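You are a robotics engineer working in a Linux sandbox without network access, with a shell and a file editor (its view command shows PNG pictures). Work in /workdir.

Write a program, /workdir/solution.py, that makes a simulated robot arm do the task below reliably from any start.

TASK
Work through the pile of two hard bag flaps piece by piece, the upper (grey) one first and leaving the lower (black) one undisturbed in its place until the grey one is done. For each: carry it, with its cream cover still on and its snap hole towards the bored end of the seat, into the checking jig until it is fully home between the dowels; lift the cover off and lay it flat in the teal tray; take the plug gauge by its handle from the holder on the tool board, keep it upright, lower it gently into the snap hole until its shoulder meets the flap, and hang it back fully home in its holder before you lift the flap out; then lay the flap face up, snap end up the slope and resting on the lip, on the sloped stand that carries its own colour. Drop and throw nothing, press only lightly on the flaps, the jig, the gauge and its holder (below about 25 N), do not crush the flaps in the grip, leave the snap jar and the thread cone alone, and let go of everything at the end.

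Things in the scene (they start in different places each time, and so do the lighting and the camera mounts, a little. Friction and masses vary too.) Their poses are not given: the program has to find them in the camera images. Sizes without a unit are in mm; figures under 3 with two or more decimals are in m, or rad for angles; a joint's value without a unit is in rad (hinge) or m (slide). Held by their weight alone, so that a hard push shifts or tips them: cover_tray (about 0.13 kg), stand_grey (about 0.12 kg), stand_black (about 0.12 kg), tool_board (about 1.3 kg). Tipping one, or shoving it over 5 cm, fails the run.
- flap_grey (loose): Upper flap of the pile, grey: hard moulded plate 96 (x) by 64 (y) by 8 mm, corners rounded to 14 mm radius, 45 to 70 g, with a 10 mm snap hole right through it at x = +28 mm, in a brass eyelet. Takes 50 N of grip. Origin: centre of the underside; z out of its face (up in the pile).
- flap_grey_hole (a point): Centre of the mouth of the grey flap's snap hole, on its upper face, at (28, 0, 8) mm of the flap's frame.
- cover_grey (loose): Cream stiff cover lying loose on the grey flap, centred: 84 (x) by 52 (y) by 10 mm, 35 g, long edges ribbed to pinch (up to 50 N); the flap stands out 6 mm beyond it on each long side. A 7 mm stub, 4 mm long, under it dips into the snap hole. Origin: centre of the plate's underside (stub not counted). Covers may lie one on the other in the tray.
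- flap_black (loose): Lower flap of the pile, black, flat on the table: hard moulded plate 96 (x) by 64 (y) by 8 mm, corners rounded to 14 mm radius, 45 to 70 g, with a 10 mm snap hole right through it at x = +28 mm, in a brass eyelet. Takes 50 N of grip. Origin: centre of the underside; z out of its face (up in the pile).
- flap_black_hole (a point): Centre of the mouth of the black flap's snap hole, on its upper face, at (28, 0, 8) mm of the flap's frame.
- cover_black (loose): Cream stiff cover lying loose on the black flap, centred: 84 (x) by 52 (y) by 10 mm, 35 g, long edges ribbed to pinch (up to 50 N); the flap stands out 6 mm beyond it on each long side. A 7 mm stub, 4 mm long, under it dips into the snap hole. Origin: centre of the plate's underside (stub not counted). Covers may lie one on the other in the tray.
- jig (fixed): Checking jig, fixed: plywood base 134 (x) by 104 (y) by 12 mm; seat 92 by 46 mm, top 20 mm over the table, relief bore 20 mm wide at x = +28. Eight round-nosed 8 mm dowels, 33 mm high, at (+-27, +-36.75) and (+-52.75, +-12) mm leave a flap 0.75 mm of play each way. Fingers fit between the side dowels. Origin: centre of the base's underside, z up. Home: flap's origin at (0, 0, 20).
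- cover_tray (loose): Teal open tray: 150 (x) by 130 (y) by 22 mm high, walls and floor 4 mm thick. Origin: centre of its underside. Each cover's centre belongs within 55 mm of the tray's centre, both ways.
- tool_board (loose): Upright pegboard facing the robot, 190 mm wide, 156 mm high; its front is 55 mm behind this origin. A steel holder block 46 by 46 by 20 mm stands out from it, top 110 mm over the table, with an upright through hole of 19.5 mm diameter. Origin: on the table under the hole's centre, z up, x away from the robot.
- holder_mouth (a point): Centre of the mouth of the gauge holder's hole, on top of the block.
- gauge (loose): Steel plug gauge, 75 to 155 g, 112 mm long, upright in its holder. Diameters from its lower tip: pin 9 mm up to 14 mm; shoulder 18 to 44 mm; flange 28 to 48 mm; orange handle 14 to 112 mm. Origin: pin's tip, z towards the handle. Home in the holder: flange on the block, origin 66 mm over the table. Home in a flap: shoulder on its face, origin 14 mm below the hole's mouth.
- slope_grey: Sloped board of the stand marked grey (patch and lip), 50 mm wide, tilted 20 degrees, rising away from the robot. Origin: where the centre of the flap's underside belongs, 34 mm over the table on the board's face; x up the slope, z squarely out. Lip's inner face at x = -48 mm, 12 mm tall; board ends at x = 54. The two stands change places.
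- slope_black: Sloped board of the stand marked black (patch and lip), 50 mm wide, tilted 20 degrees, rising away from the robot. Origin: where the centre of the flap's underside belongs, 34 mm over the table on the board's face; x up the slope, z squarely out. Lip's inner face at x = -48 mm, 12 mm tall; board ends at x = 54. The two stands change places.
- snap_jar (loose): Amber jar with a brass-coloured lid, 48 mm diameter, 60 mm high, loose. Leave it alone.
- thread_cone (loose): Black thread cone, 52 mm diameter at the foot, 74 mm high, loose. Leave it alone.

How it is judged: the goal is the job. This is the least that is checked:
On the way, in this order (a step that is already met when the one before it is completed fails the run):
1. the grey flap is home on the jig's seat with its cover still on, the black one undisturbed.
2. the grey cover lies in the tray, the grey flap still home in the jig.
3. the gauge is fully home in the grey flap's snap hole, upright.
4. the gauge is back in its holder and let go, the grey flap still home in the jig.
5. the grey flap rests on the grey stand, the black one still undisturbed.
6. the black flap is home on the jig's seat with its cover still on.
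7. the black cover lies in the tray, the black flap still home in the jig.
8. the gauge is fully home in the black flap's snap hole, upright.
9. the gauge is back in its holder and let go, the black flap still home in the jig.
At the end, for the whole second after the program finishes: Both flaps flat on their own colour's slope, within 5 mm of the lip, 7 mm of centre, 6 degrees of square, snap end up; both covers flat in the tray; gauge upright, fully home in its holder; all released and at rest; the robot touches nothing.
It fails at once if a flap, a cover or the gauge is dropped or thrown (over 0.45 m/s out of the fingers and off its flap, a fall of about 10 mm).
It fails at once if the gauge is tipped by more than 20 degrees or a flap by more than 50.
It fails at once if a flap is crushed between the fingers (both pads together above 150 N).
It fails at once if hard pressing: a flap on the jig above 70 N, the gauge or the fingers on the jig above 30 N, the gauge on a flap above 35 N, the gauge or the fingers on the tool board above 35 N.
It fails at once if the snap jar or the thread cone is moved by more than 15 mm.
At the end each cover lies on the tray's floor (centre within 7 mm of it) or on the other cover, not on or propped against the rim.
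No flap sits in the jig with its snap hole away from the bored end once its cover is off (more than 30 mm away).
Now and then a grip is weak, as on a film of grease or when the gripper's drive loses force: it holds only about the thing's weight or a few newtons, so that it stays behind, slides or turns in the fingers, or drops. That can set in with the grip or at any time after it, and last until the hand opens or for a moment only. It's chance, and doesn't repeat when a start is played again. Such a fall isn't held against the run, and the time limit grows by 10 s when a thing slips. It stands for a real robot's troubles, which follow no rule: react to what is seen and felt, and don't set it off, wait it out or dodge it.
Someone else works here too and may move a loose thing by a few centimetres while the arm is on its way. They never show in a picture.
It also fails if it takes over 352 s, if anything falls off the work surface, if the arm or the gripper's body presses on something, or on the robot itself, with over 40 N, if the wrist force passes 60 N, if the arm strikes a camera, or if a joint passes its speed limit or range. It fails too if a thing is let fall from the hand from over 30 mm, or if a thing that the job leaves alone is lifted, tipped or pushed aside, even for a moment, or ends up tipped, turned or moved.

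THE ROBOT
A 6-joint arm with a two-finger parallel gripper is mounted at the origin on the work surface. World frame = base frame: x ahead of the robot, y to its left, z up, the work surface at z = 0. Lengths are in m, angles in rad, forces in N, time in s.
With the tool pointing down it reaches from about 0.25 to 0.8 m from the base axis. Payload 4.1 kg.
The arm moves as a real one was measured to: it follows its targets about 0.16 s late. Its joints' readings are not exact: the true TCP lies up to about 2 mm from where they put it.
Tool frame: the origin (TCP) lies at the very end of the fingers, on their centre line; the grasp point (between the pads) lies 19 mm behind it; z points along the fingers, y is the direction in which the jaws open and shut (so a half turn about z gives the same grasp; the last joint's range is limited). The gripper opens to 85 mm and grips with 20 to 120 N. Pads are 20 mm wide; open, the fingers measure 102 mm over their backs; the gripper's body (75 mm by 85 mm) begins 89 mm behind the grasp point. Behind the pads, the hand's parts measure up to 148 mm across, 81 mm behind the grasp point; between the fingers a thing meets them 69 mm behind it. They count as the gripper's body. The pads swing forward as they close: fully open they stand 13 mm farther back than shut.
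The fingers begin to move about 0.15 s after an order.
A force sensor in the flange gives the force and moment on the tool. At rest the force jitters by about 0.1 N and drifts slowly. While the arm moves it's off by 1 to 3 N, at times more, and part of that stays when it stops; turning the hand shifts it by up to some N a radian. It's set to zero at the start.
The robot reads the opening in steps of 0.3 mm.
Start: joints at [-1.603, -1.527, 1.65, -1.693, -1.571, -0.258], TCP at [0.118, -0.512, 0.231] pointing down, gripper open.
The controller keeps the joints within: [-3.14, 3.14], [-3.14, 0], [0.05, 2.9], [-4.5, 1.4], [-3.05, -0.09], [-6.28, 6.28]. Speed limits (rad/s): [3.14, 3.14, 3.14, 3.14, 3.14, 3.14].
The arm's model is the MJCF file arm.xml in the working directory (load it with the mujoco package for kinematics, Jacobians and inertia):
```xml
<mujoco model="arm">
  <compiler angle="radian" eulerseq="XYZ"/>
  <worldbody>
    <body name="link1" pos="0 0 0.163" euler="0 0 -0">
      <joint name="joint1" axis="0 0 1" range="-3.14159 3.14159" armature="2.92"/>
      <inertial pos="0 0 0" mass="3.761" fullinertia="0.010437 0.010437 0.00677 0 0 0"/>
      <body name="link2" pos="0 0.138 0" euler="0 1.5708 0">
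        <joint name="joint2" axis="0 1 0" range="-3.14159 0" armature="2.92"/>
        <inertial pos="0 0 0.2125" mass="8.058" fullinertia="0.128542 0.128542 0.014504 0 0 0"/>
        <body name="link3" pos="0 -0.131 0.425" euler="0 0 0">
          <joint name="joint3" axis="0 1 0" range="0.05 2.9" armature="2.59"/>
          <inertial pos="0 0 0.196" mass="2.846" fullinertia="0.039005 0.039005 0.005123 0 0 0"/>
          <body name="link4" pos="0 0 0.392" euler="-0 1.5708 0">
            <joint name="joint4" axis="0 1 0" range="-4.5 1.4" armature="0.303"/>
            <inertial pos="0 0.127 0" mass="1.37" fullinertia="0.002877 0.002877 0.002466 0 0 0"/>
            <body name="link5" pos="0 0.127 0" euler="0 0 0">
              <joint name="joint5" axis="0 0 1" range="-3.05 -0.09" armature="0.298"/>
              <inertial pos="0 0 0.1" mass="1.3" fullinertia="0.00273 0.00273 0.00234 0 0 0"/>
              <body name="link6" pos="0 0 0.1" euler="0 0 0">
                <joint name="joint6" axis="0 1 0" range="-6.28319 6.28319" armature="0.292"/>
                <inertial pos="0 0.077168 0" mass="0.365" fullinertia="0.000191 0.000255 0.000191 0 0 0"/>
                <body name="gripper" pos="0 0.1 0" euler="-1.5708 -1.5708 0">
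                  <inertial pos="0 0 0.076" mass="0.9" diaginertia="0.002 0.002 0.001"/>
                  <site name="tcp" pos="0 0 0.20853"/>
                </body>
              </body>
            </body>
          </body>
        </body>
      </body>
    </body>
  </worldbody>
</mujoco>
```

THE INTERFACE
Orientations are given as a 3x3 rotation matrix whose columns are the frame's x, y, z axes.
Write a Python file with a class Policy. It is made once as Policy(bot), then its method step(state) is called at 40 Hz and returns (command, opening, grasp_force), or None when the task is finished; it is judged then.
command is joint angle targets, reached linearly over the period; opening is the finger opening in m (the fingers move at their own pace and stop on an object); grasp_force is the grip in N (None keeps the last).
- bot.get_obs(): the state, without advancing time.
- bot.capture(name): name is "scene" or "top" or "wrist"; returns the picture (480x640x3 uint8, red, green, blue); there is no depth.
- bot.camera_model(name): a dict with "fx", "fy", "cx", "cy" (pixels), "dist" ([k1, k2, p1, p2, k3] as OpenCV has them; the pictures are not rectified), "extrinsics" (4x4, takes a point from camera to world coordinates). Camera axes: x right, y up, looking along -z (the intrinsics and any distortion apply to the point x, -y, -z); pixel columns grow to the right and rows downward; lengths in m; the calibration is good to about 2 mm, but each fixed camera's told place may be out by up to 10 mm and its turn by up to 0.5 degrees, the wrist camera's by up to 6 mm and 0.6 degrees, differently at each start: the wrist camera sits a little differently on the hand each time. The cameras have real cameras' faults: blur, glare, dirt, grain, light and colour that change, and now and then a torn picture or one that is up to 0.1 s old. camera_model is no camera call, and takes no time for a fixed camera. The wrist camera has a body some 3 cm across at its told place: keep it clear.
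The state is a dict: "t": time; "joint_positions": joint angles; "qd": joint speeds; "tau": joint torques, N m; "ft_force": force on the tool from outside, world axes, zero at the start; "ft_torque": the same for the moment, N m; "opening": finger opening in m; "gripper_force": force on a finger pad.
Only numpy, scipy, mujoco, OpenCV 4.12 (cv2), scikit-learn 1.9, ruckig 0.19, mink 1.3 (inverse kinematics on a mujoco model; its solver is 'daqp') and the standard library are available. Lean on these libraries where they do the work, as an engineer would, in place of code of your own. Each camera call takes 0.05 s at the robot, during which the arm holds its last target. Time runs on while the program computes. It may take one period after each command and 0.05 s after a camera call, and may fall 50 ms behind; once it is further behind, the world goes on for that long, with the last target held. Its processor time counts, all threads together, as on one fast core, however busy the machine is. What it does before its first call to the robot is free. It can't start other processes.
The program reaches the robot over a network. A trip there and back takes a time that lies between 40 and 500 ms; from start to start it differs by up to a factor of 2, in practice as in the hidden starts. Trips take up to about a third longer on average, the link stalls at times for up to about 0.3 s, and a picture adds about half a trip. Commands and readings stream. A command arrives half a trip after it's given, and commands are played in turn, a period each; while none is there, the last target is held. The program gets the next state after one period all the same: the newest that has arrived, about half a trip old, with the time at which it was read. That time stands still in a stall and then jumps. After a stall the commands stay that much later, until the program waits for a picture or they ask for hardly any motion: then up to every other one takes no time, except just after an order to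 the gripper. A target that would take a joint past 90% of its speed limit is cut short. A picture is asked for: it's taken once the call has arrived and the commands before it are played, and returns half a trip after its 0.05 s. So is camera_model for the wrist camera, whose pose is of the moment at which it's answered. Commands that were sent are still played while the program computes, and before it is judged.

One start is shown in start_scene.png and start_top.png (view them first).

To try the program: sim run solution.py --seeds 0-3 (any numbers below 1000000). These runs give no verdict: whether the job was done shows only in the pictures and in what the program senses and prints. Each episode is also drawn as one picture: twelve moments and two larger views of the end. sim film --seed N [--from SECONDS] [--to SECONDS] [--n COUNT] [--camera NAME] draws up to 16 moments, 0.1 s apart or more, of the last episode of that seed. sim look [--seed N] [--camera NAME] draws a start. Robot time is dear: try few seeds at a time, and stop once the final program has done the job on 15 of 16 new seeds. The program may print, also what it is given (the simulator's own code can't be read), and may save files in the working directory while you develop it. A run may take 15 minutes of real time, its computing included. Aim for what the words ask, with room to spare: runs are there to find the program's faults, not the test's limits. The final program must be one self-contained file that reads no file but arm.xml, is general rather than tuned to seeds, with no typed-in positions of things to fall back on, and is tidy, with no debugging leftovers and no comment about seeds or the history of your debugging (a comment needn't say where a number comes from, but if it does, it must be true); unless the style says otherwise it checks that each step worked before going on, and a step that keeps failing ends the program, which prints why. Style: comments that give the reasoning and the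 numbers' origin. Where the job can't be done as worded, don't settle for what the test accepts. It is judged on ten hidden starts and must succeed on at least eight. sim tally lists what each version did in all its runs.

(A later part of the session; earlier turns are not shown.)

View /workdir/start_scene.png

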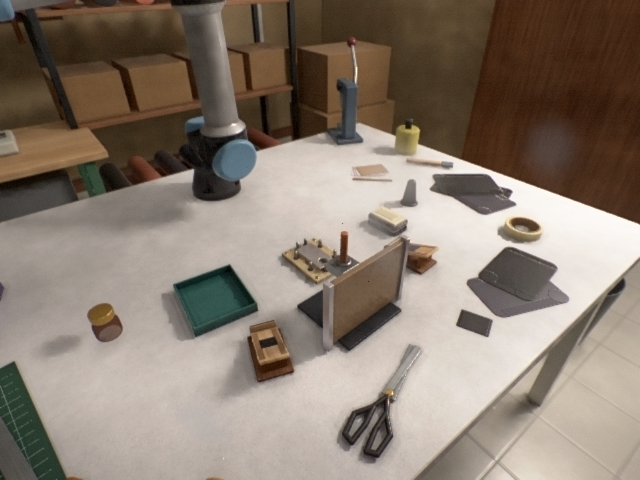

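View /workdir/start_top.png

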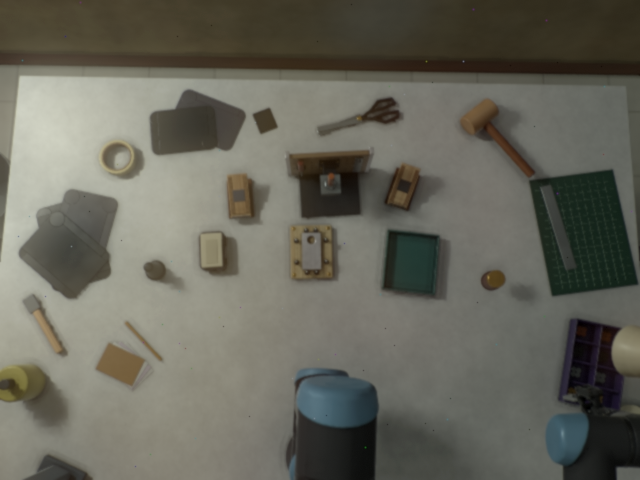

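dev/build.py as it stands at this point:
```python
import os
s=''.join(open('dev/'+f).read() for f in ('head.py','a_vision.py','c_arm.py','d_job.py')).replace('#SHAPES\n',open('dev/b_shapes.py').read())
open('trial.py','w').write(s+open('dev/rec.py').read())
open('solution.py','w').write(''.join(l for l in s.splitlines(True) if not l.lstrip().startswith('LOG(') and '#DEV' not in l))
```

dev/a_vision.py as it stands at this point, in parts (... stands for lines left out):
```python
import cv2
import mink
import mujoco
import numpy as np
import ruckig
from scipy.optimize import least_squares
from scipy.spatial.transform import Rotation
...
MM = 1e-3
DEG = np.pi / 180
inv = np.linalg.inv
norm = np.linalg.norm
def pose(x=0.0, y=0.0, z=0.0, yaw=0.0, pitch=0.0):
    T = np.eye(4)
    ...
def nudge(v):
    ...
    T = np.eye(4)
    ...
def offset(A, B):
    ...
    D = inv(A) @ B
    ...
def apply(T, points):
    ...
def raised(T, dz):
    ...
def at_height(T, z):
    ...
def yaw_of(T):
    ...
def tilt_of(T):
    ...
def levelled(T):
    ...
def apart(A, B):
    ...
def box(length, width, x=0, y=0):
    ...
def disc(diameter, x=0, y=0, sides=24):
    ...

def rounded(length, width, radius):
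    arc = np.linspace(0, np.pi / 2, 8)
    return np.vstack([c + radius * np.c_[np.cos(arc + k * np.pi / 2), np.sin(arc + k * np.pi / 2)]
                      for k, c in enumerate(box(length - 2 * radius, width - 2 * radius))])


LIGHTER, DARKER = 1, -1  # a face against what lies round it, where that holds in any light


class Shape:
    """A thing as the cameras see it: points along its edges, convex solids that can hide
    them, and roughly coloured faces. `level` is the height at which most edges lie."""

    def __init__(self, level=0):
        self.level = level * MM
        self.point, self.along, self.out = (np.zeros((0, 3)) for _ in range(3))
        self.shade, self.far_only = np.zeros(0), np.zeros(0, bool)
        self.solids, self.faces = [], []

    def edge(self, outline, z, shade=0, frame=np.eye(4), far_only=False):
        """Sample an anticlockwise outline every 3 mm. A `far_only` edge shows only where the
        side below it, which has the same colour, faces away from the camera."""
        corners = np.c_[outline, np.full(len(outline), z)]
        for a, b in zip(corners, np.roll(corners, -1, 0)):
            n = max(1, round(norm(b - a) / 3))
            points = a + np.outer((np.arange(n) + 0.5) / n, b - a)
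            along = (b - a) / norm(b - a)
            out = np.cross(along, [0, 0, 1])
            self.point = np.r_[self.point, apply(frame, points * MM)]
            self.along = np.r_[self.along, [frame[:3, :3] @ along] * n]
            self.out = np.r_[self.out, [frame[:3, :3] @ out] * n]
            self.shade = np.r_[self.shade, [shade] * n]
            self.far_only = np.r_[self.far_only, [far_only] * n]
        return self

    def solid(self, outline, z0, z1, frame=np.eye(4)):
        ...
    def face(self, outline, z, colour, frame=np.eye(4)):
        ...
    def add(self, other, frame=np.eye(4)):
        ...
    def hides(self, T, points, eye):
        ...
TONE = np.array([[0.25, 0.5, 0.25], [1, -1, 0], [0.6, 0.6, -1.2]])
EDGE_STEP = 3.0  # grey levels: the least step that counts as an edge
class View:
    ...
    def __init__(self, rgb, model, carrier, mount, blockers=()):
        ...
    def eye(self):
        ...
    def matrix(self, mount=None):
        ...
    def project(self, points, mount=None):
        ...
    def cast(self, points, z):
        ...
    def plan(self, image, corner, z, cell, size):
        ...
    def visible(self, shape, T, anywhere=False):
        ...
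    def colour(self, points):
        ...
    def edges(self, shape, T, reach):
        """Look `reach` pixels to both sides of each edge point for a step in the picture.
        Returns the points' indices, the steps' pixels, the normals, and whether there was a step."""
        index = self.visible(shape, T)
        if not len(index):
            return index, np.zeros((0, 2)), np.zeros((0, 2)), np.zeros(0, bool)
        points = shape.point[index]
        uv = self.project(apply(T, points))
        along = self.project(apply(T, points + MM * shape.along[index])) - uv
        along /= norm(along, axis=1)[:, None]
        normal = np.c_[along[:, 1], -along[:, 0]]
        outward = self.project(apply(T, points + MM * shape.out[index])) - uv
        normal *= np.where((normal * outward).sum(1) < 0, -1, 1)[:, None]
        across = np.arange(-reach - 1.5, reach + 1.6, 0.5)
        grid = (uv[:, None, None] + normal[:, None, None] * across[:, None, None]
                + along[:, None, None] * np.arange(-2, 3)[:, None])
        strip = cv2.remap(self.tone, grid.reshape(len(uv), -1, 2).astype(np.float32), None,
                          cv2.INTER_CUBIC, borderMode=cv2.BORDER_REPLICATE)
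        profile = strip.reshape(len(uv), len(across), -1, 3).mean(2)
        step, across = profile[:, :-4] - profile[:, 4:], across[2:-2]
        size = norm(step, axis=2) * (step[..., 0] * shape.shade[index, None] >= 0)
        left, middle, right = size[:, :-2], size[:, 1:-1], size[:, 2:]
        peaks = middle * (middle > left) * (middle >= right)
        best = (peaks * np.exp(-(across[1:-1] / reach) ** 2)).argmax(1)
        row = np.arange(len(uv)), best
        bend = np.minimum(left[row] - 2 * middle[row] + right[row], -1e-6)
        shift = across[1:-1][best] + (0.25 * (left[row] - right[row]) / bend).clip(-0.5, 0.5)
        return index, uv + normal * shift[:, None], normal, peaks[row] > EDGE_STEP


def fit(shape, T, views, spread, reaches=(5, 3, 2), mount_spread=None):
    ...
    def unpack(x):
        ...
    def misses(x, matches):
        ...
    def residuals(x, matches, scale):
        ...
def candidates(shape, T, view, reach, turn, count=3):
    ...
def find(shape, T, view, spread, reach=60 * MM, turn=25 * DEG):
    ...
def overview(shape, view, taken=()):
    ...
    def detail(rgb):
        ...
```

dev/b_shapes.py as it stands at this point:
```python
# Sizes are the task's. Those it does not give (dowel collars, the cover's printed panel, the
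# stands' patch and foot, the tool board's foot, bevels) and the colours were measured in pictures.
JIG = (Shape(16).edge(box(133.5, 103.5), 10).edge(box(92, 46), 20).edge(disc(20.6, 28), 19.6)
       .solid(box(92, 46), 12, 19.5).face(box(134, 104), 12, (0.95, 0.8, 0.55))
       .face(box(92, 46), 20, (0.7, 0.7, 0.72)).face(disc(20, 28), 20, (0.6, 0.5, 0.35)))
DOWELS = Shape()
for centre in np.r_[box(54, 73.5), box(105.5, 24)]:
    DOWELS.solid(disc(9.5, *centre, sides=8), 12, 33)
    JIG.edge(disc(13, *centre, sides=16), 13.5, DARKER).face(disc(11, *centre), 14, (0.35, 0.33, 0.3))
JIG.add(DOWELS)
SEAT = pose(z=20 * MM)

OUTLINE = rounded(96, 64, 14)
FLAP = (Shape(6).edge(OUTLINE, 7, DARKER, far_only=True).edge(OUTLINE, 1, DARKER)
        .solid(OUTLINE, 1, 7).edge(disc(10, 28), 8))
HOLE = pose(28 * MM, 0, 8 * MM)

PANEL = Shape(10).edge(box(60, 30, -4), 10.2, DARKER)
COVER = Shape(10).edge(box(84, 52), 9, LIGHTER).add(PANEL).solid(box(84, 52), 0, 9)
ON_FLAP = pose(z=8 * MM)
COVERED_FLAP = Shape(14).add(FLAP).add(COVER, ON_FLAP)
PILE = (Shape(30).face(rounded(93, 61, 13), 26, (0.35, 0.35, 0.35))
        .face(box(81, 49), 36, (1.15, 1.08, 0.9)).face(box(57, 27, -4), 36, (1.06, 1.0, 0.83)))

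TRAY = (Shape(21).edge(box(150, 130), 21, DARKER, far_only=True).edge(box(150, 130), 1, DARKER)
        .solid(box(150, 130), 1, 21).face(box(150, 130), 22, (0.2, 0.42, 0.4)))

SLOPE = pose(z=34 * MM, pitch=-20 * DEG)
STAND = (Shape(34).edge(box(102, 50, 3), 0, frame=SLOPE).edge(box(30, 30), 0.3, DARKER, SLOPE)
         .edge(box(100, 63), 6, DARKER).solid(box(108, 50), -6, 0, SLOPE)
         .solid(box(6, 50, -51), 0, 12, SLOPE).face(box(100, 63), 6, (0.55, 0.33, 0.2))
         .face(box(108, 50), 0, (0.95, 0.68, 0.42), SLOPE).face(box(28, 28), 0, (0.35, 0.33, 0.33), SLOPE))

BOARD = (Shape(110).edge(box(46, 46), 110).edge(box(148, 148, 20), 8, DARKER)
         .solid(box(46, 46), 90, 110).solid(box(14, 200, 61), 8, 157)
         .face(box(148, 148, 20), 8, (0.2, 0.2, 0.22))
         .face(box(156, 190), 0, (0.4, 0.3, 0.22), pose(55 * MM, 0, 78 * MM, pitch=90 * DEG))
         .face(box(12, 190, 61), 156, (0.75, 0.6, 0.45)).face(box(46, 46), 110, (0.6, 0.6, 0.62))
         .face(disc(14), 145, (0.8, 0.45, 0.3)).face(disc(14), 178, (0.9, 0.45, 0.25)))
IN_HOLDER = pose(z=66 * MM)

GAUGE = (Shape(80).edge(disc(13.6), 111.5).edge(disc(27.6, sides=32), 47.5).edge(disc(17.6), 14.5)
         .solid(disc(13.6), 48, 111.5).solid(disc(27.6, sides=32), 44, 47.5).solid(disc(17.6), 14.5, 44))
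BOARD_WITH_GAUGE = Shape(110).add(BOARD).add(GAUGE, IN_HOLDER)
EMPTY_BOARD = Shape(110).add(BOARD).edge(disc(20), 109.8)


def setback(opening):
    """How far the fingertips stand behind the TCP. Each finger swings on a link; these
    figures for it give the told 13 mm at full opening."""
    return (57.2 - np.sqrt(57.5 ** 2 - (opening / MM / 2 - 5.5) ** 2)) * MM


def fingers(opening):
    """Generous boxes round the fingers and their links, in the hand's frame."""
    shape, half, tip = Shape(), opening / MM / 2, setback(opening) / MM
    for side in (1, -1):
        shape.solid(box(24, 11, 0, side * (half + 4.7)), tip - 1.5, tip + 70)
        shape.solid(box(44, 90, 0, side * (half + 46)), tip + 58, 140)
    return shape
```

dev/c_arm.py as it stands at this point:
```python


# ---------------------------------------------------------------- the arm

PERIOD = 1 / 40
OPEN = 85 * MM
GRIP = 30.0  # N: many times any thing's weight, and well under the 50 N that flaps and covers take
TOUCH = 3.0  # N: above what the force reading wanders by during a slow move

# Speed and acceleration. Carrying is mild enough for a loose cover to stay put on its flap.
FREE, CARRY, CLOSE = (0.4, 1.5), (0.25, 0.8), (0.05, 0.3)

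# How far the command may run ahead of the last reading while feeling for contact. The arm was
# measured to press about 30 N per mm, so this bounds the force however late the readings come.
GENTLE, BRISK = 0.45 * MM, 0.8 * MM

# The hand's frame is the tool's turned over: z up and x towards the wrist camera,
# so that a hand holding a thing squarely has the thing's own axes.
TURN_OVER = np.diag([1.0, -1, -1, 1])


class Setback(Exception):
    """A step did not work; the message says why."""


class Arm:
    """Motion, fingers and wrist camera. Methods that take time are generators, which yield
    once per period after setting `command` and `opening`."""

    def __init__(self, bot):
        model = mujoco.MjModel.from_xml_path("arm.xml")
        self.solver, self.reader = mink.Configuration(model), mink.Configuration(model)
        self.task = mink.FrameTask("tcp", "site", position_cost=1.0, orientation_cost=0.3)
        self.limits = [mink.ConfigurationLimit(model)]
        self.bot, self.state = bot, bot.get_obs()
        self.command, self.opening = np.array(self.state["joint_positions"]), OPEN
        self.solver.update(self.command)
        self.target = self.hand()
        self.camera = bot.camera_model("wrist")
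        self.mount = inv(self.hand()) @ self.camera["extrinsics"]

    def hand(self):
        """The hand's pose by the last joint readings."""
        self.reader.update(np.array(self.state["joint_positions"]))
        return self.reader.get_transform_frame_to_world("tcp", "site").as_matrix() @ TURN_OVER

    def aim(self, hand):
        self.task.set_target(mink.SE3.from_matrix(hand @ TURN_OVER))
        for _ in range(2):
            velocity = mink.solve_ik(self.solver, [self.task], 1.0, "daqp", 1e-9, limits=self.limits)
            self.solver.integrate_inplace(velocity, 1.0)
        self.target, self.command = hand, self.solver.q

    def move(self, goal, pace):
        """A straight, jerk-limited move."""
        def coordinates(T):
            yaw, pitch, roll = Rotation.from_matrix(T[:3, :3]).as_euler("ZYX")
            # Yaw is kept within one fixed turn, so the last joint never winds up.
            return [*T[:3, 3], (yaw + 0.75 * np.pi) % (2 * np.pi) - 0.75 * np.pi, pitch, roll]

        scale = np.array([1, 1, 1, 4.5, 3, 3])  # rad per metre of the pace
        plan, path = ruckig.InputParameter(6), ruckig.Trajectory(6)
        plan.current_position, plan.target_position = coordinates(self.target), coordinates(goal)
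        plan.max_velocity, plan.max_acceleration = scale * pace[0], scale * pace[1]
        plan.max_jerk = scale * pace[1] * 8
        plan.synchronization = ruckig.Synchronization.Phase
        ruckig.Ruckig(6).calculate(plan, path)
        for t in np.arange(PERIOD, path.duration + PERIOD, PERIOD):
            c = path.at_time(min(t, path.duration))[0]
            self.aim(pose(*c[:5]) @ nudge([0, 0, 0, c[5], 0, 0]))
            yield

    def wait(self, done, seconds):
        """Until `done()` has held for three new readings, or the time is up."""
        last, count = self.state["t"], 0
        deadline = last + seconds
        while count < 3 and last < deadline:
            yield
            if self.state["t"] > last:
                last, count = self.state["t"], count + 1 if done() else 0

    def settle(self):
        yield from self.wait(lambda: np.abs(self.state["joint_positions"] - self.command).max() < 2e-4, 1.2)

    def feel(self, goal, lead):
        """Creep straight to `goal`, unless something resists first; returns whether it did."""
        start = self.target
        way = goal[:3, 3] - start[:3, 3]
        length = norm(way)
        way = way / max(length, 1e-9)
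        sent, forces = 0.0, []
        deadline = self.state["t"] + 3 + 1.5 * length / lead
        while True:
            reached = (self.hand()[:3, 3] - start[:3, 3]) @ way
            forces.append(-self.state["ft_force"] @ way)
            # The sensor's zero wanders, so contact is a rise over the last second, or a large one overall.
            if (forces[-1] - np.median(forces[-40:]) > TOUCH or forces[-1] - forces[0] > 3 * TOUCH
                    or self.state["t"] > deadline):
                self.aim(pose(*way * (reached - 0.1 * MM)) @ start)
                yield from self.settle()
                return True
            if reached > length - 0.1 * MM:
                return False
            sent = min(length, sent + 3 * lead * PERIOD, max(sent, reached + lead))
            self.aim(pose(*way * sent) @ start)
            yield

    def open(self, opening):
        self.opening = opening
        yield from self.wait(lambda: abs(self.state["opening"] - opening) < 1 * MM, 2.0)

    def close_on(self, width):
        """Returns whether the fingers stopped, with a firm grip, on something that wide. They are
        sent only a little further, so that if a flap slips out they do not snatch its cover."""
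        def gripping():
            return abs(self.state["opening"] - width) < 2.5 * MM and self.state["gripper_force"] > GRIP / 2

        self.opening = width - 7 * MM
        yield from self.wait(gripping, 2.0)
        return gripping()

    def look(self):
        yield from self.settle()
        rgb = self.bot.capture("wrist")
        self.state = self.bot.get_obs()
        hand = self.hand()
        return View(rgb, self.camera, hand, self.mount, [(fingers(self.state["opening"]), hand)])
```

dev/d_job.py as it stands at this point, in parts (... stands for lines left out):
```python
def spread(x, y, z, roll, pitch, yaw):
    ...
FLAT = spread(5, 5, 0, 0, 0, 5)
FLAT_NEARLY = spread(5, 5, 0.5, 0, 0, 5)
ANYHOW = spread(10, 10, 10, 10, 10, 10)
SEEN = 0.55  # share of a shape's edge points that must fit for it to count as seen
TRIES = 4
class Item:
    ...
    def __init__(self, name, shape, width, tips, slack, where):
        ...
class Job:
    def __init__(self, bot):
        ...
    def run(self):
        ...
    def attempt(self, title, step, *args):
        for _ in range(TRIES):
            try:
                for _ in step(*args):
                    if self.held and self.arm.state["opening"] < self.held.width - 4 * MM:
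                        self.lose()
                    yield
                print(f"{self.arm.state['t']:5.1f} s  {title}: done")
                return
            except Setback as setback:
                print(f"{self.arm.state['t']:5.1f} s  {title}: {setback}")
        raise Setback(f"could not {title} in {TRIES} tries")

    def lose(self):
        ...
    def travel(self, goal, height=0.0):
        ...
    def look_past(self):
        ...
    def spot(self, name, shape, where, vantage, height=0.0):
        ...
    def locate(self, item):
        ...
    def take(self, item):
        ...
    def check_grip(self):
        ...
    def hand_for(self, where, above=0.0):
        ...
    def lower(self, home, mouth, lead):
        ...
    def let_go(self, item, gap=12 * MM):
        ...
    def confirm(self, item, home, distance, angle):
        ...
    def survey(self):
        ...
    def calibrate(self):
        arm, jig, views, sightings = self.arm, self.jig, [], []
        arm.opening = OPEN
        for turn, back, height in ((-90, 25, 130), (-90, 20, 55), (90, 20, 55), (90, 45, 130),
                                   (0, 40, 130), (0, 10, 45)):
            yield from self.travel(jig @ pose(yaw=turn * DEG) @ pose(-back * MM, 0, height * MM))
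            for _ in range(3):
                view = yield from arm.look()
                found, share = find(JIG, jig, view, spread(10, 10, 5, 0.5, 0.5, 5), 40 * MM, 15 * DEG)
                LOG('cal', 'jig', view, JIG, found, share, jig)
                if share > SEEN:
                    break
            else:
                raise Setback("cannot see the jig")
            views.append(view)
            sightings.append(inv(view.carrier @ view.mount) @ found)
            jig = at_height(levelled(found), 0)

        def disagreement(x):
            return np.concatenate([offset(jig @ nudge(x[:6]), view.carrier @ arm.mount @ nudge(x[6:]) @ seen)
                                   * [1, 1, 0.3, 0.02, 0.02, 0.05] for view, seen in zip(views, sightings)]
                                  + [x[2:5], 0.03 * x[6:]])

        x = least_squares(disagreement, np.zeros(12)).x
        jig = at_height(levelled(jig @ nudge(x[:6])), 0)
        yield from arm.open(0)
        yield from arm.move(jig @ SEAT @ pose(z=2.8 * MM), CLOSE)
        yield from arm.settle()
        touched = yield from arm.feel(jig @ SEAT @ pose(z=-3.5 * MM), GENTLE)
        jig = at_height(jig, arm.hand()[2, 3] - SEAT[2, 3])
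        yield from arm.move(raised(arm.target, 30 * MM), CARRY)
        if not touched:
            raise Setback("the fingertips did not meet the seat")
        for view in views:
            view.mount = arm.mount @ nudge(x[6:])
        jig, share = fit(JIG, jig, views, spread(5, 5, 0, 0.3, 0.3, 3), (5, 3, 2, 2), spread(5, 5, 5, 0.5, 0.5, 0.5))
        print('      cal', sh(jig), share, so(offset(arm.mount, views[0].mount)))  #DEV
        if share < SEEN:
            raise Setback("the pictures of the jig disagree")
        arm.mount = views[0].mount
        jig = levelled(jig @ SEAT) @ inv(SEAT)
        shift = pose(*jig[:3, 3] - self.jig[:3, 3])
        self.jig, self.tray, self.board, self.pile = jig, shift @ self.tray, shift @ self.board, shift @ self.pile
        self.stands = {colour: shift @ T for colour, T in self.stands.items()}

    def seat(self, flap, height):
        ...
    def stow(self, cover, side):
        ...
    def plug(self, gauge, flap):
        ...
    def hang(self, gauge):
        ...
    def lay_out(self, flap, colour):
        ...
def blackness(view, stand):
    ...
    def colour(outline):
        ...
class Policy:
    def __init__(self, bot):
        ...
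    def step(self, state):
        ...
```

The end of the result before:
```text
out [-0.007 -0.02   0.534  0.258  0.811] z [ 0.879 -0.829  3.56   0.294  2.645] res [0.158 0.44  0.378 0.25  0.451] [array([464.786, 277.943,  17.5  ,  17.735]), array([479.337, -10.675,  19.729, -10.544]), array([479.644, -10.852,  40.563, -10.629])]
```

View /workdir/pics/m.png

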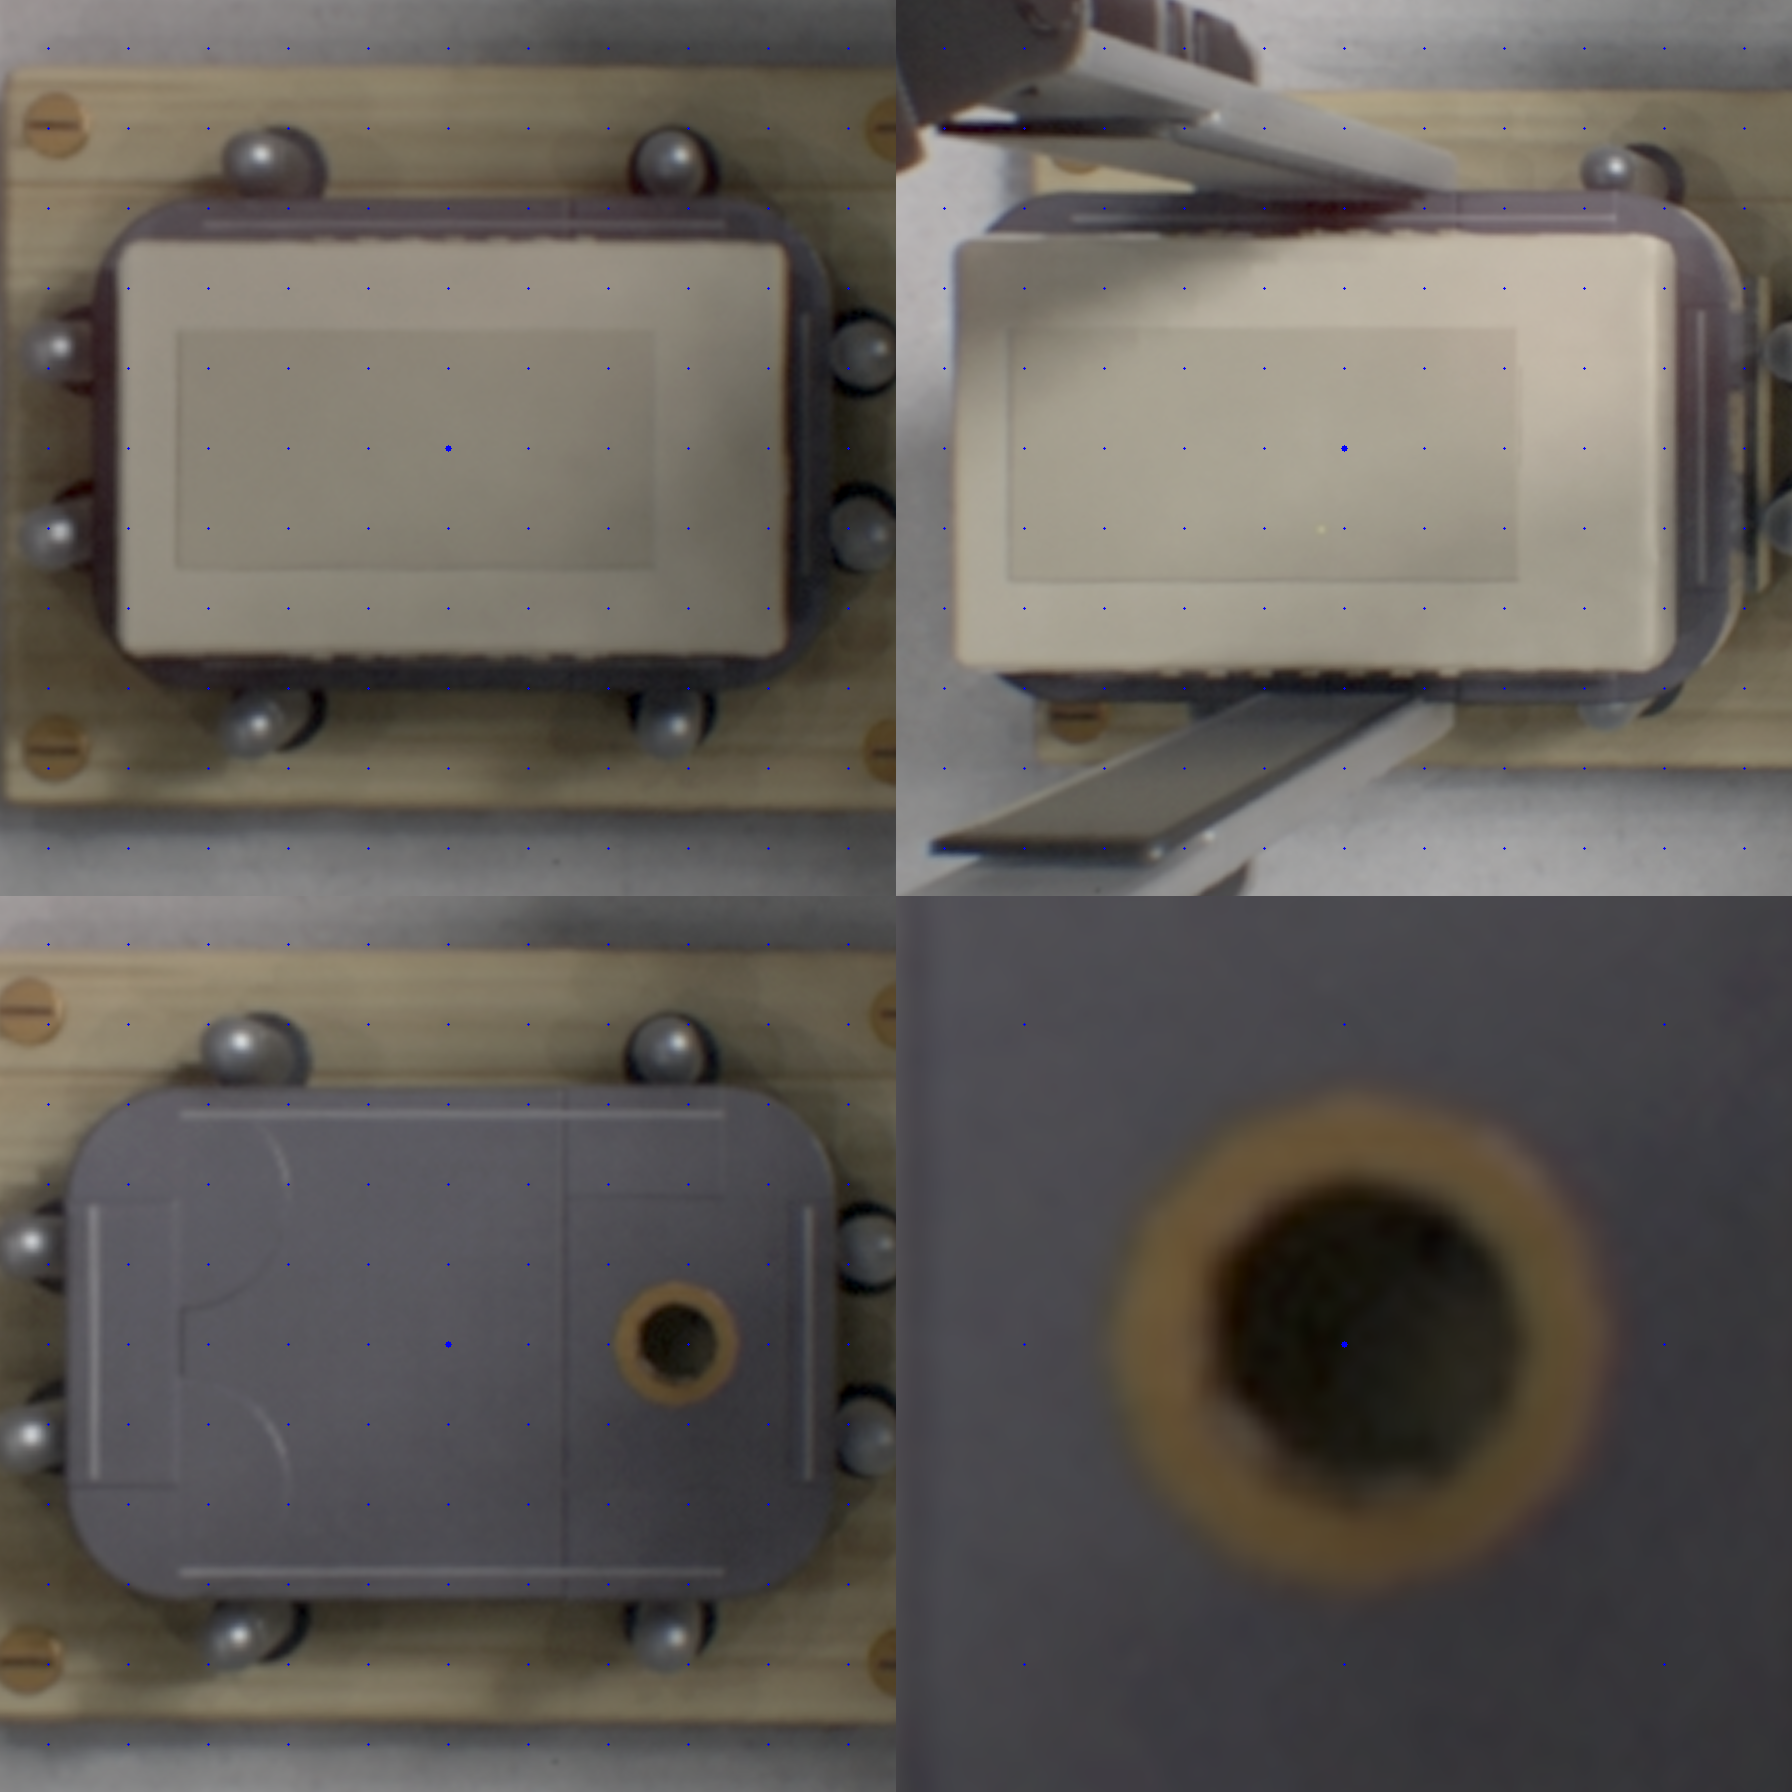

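```bash
cd /workdir; cat > dev/ed.py <<'E'
def sub(f,*pairs):
    s=open('dev/'+f).read()
    for a,b in zip(pairs[::2],pairs[1::2]):
        assert s.count(a)==1,(s.count(a),a)
        s=s.replace(a,b)
    open('dev/'+f,'w').write(s)
E
python - <<'E'
exec(open('dev/ed.py').read())
sub('a_vision.py',
"where that holds in any light\n","where that holds in any light\nLINE = 2  # no step but a thin light line\n",
"np.arange(-reach - 1.5, reach + 1.6, 0.5)","np.arange(-reach - 2.5, reach + 2.6, 0.5)",
"""        step, across = profile[:, :-4] - profile[:, 4:], across[2:-2]
        size = norm(step, axis=2) * (step[..., 0] * shape.shade[index, None] >= 0)
""","""        step, across, shade = profile[:, 2:-6] - profile[:, 6:-2], across[4:-4], shape.shade[index, None]
        ridge = profile[:, 4:-4, 0] - (profile[:, :-8, 0] + profile[:, 8:, 0]) / 2
        size = np.where(shade == LINE, ridge, norm(step, axis=2) * (step[..., 0] * shade >= 0))
""",
"""        for a, b in zip(corners, np.roll(corners, -1, 0)):
""","""        for a, b in zip(corners[:1] if shade == LINE else corners, np.roll(corners, -1, 0)):
""","Sample an anticlockwise outline every 3 mm. A `far_only` edge shows only where the\n        side below it,","Sample an anticlockwise outline, or a LINE, every 3 mm. A `far_only` edge shows only\n        where the side below it,")
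s=open('dev/b_shapes.py').read()
a=s.index('FLAP = (');b=s.index('ON_FLAP =')
s=s[:a]+'''HOLE = pose(28 * MM, 0, 8 * MM)
EYELET = Shape().edge(disc(9.8), 0, DARKER).edge(disc(15.3), 0)
FLAP = Shape(7).edge(OUTLINE, 7, far_only=True).edge(OUTLINE, 1, far_only=False).solid(OUTLINE, 1, 7).add(EYELET, HOLE)
for sign in (1, -1):
    FLAP.edge(sign * np.array([[-32, 28.7], [32, 28.7]]), 8.2, LINE)
    FLAP.edge(sign * np.array([[44.7, -16], [44.7, 16]]), 8.2, LINE)

PANEL = Shape(10).edge(box(60, 30, -4), 10.6, DARKER)
COVER = (Shape(10).edge(box(84, 52), 8, LIGHTER, far_only=True).edge(box(84, 52), 2, LIGHTER)
         .solid(box(84, 52), 2, 8).add(PANEL))
'''.replace(', far_only=False','')+s[b:]
open('dev/b_shapes.py','w').write(s)
sub('c_arm.py','abs(self.state["opening"] - width) < 2.5 * MM','abs(self.state["opening"] - width + 1 * MM) < 3 * MM','width - 7 * MM','width - 9 * MM')
sub('d_job.py','self.held.width - 4 * MM','self.held.width - 6 * MM',
"""        for turn, back, height in ((-90, 25, 130), (-90, 20, 55), (90, 20, 55), (90, 45, 130),
                                   (0, 40, 130), (0, 10, 45)):""","""        for turn, back, side, height in ((-90, 25, 0, 130), (-90, 20, 0, 55), (90, 20, 0, 55),
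                                         (0, 30, 65, 90), (0, 30, -40, 90), (0, 10, 0, 45)):""",
"pose(-back * MM, 0, height * MM)","pose(-back * MM, side * MM, height * MM)")
E
python dev/build.py; time sim run trial.py --seeds 1-2 | grep -v " top \| cal jig"
```

```text
seed 1: ran (113.88 s, 3.52 s of it while the program computed)
  peaks (forces smoothed over 0.04 s; joint_speed as a share of its limit): {'wrist_N': 10.44, 'joint_speed': 0.63}
  printed:
    id 219820
          blackness [np.float32(-0.03480108), np.float32(0.55950797)]
      2.2 s  find everything: done
          cal [479.68 -10.61  -0.26 -10.34  -0.25   0.31] 0.9300867888138862 [ 3.03  2.65  0.45  0.25 -0.11 -0.3 ]
     24.2 s  calibrate on the jig: done
        12  26.6 spot grey flap 0.92 [464.95 278.14  17.74  18.12] [ 1.73  3.45  0.    0.    0.   -2.88]
        13  28.8 locate grey flap 0.89 [465.03 278.15  18.3   18.15] [ 0.08 -0.01  0.57  0.    0.    0.02]
        14  32.4 grip grey flap 0.74 [465.02 278.19  23.08  18.18] [ 0.08  0.03 -0.14 -0.   -0.12  0.03]
        15  35.4 grip grey flap 0.76 [479.55 -10.75  41.62 -10.34] [ 0.06 -0.07 -0.04 -0.   -0.15 -0.  ]
          touch [ 0.02 -0.01  1.09 -0.   -0.   -0.  ]
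        16  43.5 confirm grey flap 0.82 [479.12 -10.62  19.74 -10.31] [-0.47 -0.    0.    0.    0.    0.03]
     43.8 s  seat the grey flap: done
        17  45.5 spot grey cover 0.98 [479.08 -10.58  27.74 -10.31] [-0.05  0.03  0.    0.    0.   -0.  ]
        18  47.6 locate grey cover 0.94 [479.06 -10.59  27.97 -10.31] [-0.01 -0.02  0.24  0.    0.    0.01]
        19  50.9 grip grey cover 0.94 [479.18 -10.62  33.02 -10.37] [ 0.15 -0.    0.07 -0.   -0.04 -0.06]
        20  54.1 spot tray 0.76 [ 460.75 -266.98   -0.26    8.76] [ 2.   -1.54  0.    0.    0.    1.76]
        21  56.4 grip grey cover 0.72 [ 492.66 -262.18   30.13  -81.14] [ 0.13 -0.01  0.02  0.    0.11  0.1 ]
          touch [ 0.03  0.01 -2.41  0.   -0.01 -0.  ]
     67.5 s  stow the grey cover: the grey cover met nothing firm
        22  69.4 spot tray 0.84 [ 460.77 -266.88   -0.26    8.76] [0.04 0.1  0.   0.   0.   0.01]
        23  71.6 grip grey cover 0.61 [ 492.17 -261.26   30.12  -81.37] [-0.75 -0.39  0.05 -0.   -0.   -0.13]
          touch [-0.02 -0.02 -2.41 -0.    0.   -0.  ]
     82.5 s  stow the grey cover: the grey cover met nothing firm
        24  84.5 spot tray 0.83 [ 460.14 -262.69   -0.26    8.82] [0.01 4.24 0.   0.   0.   0.06]
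        25  86.7 grip grey cover 0.64 [ 492.03 -257.73   30.14  -81.17] [ 0.02 -0.01  0.02 -0.   -0.03  0.01]
          touch [-0.02 -0.   -2.42 -0.    0.    0.  ]
     97.5 s  stow the grey cover: the grey cover met nothing firm
        26  99.3 spot tray 0.86 [ 460.8  -266.96   -0.26    8.76] [-0.   -4.32  0.    0.    0.   -0.06]
        27 101.6 grip grey cover 0.62 [ 492.71 -262.     30.15  -81.26] [-0.01  0.01  0.05  0.    0.   -0.02]
          touch [-0.02 -0.01 -2.41 -0.    0.    0.  ]
    112.4 s  stow the grey cover: the grey cover met nothing firm
    Stopped: could not stow the grey cover in 4 tries
    real 240
seed 2: stopped at 282.69 s: the program stopped with an error, or used up its computing time (282.69 s, 4.8 s of it while the program computed)
  peaks (forces smoothed over 0.04 s; joint_speed as a share of its limit): {'wrist_N': 11.85, 'joint_speed': 0.61}; upsets: ['cover_tray was moved 19 mm at 51.1 s']
  printed:
    id 234756
          blackness [np.float32(-0.7975954), np.float32(0.49991786)]
      2.2 s  find everything: done
          cal [473.53  -3.45  -0.27  13.42  -0.27   0.27] 0.8842975206611571 [-1.24  4.23  2.26  0.17  0.21  0.13]
     23.2 s  calibrate on the jig: done
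        12  25.6 spot grey flap 0.79 [452.41 238.89  17.73 -16.22] [ 0.09 -0.54  0.    0.    0.   -2.22]
        13  27.6 locate grey flap 0.82 [452.5  238.87  17.9  -16.27] [ 0.09  0.01  0.17  0.    0.   -0.04]
        14  30.9 grip grey flap 0.62 [452.76 238.76  22.71 -16.32] [ 0.34 -0.01 -0.12  0.   -0.11 -0.06]
        15  33.8 grip grey flap 0.69 [473.18  -3.61  41.56  13.52] [-0.23 -0.02 -0.11  0.   -0.1   0.1 ]
          touch [ 0.04 -0.01  0.67 -0.   -0.01 -0.  ]
        16  42.2 confirm grey flap 0.83 [473.12  -3.56  19.73  13.41] [-0.33  0.07  0.    0.    0.   -0.01]
     42.5 s  seat the grey flap: done
        17  44.1 spot grey cover 0.88 [473.28  -3.45  27.73  13.37] [ 0.18  0.07  0.    0.    0.   -0.04]
        18  46.1 locate grey cover 0.87 [473.24  -3.5   27.89  13.41] [-0.05 -0.04  0.16  0.    0.    0.04]
        19  49.2 grip grey cover 0.86 [473.27  -3.52  32.74  13.56] [ 0.04 -0.05 -0.13 -0.   -0.05  0.15]
        20  52.8 spot tray 1.00 [ 491.45 -264.48   -0.27   -5.26] [21.92 -6.3   0.    0.    0.    1.74]
        21  54.2 spot tray 1.00 [ 491.48 -264.37   -0.27   -5.21] [0.02 0.11 0.   0.   0.   0.05]
        22  56.3 grip grey cover 0.90 [ 523.74 -267.2    30.09  -95.53] [-0.1   0.1  -0.   -0.    0.15 -0.32]
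          touch [ 0.    0.    0.29  0.   -0.    0.  ]
        23  66.0 confirm grey cover 0.90 [ 523.59 -266.94    6.11  -95.28] [-0.36 -0.08  0.    0.    0.   -0.07]
     66.3 s  stow the grey cover: done
        24  69.4 spot grey flap 0.99 [473.4   -3.22  19.73  13.27] [ 0.35  0.27  0.    0.    0.   -0.14]
        25  71.5 locate grey flap 0.88 [473.3   -3.28  19.72  13.27] [-0.11 -0.04 -0.01  0.    0.   -0.  ]
        26  73.8 spot tool board 0.84 [625.11  20.67  -0.27  -3.08] [ 1.66  3.23  0.    0.    0.   -3.08]
        27  75.6 locate gauge 0.72 [625.22  20.9   65.35  -3.08] [-0.04 -0.16 -0.38  0.    0.   -0.  ]
        28  79.6 grip gauge 0.54 [625.19  20.89  70.24  -3.08] [ 0.06 -0.02  0.01  0.   -0.01 -0.  ]
        29  79.9 grip gauge 0.54 [625.17  20.89  70.24  -3.08] [ 0.04 -0.03  0.01  0.   -0.01  0.  ]
        30  80.2 grip gauge 0.54 [625.21  20.83  70.25  -3.08] [ 0.08 -0.08  0.01  0.   -0.01 -0.  ]
    101.7 s  gauge the grey flap: the gauge slid in the fingers
        31 103.9 spot grey flap 1.00 [473.39  -3.33  19.72  13.26] [ 0.07 -0.06  0.    0.    0.   -0.01]
        32 106.0 locate grey flap 0.87 [473.29  -3.36  19.72  13.27] [-0.1  -0.01 -0.    0.    0.    0.01]
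        33 108.3 spot tool board 0.78 [625.07  20.65  -0.27  -3.09] [-0.04 -0.02  0.    0.    0.   -0.02]
        34 110.1 locate gauge 0.68 [625.13  21.06  65.34  -3.09] [-0.04 -0.15 -0.39  0.    0.   -0.  ]
        35 114.1 grip gauge 0.57 [625.1   21.03  70.22  -3.09] [ 0.06 -0.04  0.   -0.    0.   -0.  ]
        36 118.1 grip gauge 0.76 [500.36   3.07  32.64  -3.09] [-0.09 -0.02 -0.   -0.    0.    0.  ]
          touch [-0.01  0.   -0.3   0.    0.   -0.  ]
        37 125.8 in gauge 1.00 [500.51   3.07  13.44  -3.09] [-0.04  0.01 -0.29  0.    0.01 -0.  ]
    126.8 s  gauge the grey flap: done
        38 129.1 spot tool board 0.83 [625.16  20.44  -0.27  -3.08] [ 0.09 -0.2   0.    0.    0.    0.01]
        39 130.8 grip gauge 0.76 [625.23  20.5  115.62  -3.08] [ 0.14  0.06  0.01  0.   -0.    0.  ]
          touch [-0.01  0.01 -0.22  0.    0.    0.  ]
        40 141.6 confirm gauge 0.73 [625.17  20.45  65.73  -3.08] [0.01 0.01 0.   0.   0.   0.  ]
    141.8 s  hang up the gauge: done
        41 144.0 spot grey flap 1.00 [473.39  -3.33  19.72  13.27] [ 0.1   0.01  0.    0.    0.   -0.  ]
        42 146.1 locate grey flap 0.87 [473.29  -3.37  19.72  13.27] [-0.1  -0.01  0.    0.    0.    0.  ]
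        43 149.4 grip grey flap 0.39 [473.23  -3.77  24.81  13.22] [-0.15 -0.39  0.1   0.   -0.02 -0.05]
        44 149.7 grip grey flap 0.38 [473.09  -3.81  24.83  13.18] [-0.29 -0.39  0.12 -0.   -0.01 -0.09]
        45 150.0 grip grey flap 0.40 [473.    -3.84  24.84  13.14] [-0.37 -0.4   0.13 -0.    0.01 -0.13]
    155.3 s  lay out the grey flap: the grey flap slid in the fingers
        46 156.9 spot grey flap 1.00 [473.47  -3.07  19.72  13.02] [ 0.24  0.25  0.    0.    0.   -0.25]
        47 158.9 locate grey flap 0.89 [473.38  -3.11  19.72  13.02] [-0.1  -0.01 -0.    0.    0.    0.01]
        48 162.0 grip grey flap 0.81 [473.09  -3.07  24.58  12.99] [-0.23  0.13 -0.11  0.   -0.01 -0.04]
        49 166.6 spot grey stand 0.93 [ 643.94 -190.12   -0.27   16.97] [-1.36 -3.33  0.    0.    0.    2.97]
          blackness -0.09028538
        50 169.1 near stand 0.89 [ 643.93 -189.92   -0.63   17.21] [ 0.04  0.19 -0.36  0.    0.    0.24]
        51 170.5 grip grey flap 0.78 [ 640.82 -190.93   51.33   17.31] [ 0.14 -0.07  0.05 -0.    0.02  0.1 ]
          touch [-0.04  0.03  0.43  0.01  0.   -0.  ]
        52 176.3 confirm grey flap 0.79 [ 643.74 -189.91   33.31   17.29] [-0.18  0.06  0.    0.   -0.    0.07]
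    177.3 s  lay out the grey flap: done
        53 180.7 spot black flap 0.76 [452.97 239.03  -0.1  -16.29] [ 0.4   0.28  0.    0.    0.   -0.02]
        54 182.6 locate black flap 0.82 [453.02 239.01  -0.01 -16.27] [ 0.06 -0.    0.09  0.    0.    0.02]
        55 185.8 grip black flap 0.76 [453.14 238.91   4.76 -16.29] [ 0.21 -0.02 -0.17  0.   -0.09 -0.02]
        56 188.7 grip black flap 0.68 [473.25  -3.59  41.52  13.47] [-0.15 -0.01 -0.15 -0.   -0.09  0.05]
          touch [ 0.02  0.    0.77 -0.   -0.    0.  ]
        57 196.7 confirm black flap 0.84 [473.16  -3.62  19.73  13.33] [-0.3   0.01  0.    0.    0.   -0.09]
    196.9 s  seat the black flap: done
        58 198.6 spot black cover 0.94 [473.28  -3.52  27.73  13.33] [ 0.14  0.07  0.    0.    0.   -0.01]
        59 200.6 locate black cover 0.86 [473.28  -3.51  28.07  13.37] [-0.    0.01  0.34  0.    0.    0.04]
        60 203.7 grip black cover 0.84 [473.38  -3.47  32.88  13.53] [ 0.13  0.   -0.16 -0.   -0.09  0.16]
        61 207.8 spot tray 1.00 [ 491.47 -264.41   -0.27   -5.24] [-0.01 -0.04  0.    0.    0.   -0.03]
        62 210.0 grip black cover 0.89 [ 459.41 -261.31   30.07  -95.58] [-0.14  0.11 -0.03 -0.    0.12 -0.34]
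          touch [ 0.02  0.04  0.69  0.01 -0.   -0.  ]
        63 219.7 confirm black cover 0.87 [ 459.25 -261.05    6.11  -95.16] [-0.4  -0.09 -0.   -0.    0.    0.08]
    219.9 s  stow the black cover: done
        64 222.9 spot black flap 0.90 [473.44  -3.33  19.73  13.31] [ 0.34  0.22  0.    0.    0.   -0.03]
        65 225.0 locate black flap 0.76 [473.4   -3.43  20.59  13.46] [-0.06 -0.09  0.86  0.    0.    0.15]
        66 227.4 spot tool board 0.82 [625.07  20.6   -0.27  -3.04] [-0.1   0.15  0.    0.    0.    0.04]
        67 229.2 locate gauge 0.65 [624.99  20.63  65.32  -3.04] [-0.06 -0.14 -0.41  0.    0.   -0.  ]
        68 233.1 grip gauge 0.59 [625.02  20.53  70.19  -3.04] [ 0.11 -0.1  -0.    0.   -0.   -0.  ]
        69 237.1 grip gauge 0.68 [500.42   3.18  32.63  -3.04] [-0.13  0.06 -0.01 -0.    0.01  0.  ]
          touch [-0.02  0.   -0.34  0.    0.   -0.  ]
        70 244.8 in gauge 1.00 [500.6    3.1   13.4   -3.04] [-0.04  0.01 -0.33  0.    0.01 -0.  ]
    245.8 s  gauge the black flap: done
        71 248.0 spot tool board 0.83 [625.14  20.44  -0.27  -3.09] [ 0.09 -0.16  0.    0.    0.   -0.05]Traceback (most recent call last):
      File "/workdir/trial.py", line 924, in step
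        if r is None: pickle.dump((REC,np.array(TR)),open('data/run_%d.pkl'%s.id,'wb'));print('real',round(time.time()-s.t0))
                      ~~~~~~~~~~~^^^^^^^^^^^^^^^^^^^^^^^^^^^^^^^^^^^^^^^^^^^^^^^^^^^^^^
    OSError: [Errno 27] File too large
    
        72 249.7 grip gauge 0.76 [625.19  20.48 115.61  -3.09] [ 0.13  0.04  0.01  0.   -0.    0.  ]
          touch [ 0.    0.   -0.26  0.    0.   -0.  ]
        73 260.4 confirm gauge 0.75 [625.2   20.42  65.73  -3.09] [ 0.05 -0.02  0.    0.    0.   -0.  ]
    260.6 s  hang up the gauge: done
        74 262.9 spot black flap 0.85 [473.44  -3.49  20.59  13.34] [ 0.02 -0.07  0.    0.    0.   -0.12]
        75 264.9 locate black flap 0.79 [473.42  -3.5   20.76  13.44] [-0.01 -0.01  0.17  0.    0.    0.1 ]
        76 268.0 grip black flap 0.73 [473.47  -3.43  25.57  13.4 ] [ 0.1   0.05 -0.15  0.   -0.05 -0.04]
        77 272.5 spot black stand 0.72 [623.29 190.17  -0.27 -10.22] [-0.37  1.7   0.    0.    0.   -3.22]
          blackness 0.45686513
        78 275.0 near stand 0.76 [623.24 190.31  -0.29 -10.2 ] [-0.08  0.13 -0.02  0.    0.    0.02]
        79 276.4 grip black flap 0.78 [619.97 190.91  51.46 -10.26] [ 0.02  0.02 -0.13  0.   -0.03 -0.06]
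          touch [ 0.02  0.    1.24  0.   -0.   -0.  ]
        80 281.7 confirm black flap 0.83 [622.88 190.3   33.58 -10.15] [-0.38 -0.08  0.    0.    0.    0.04]
    282.6 s  lay out the black flap: done
seed 1 drawn, picture: /workdir/pics/film_18_1.png
seed 2 drawn, picture: /workdir/pics/film_18_2.png
2 run

real	10m21.409s
user	0m0.064s
sys	0m0.036s
```

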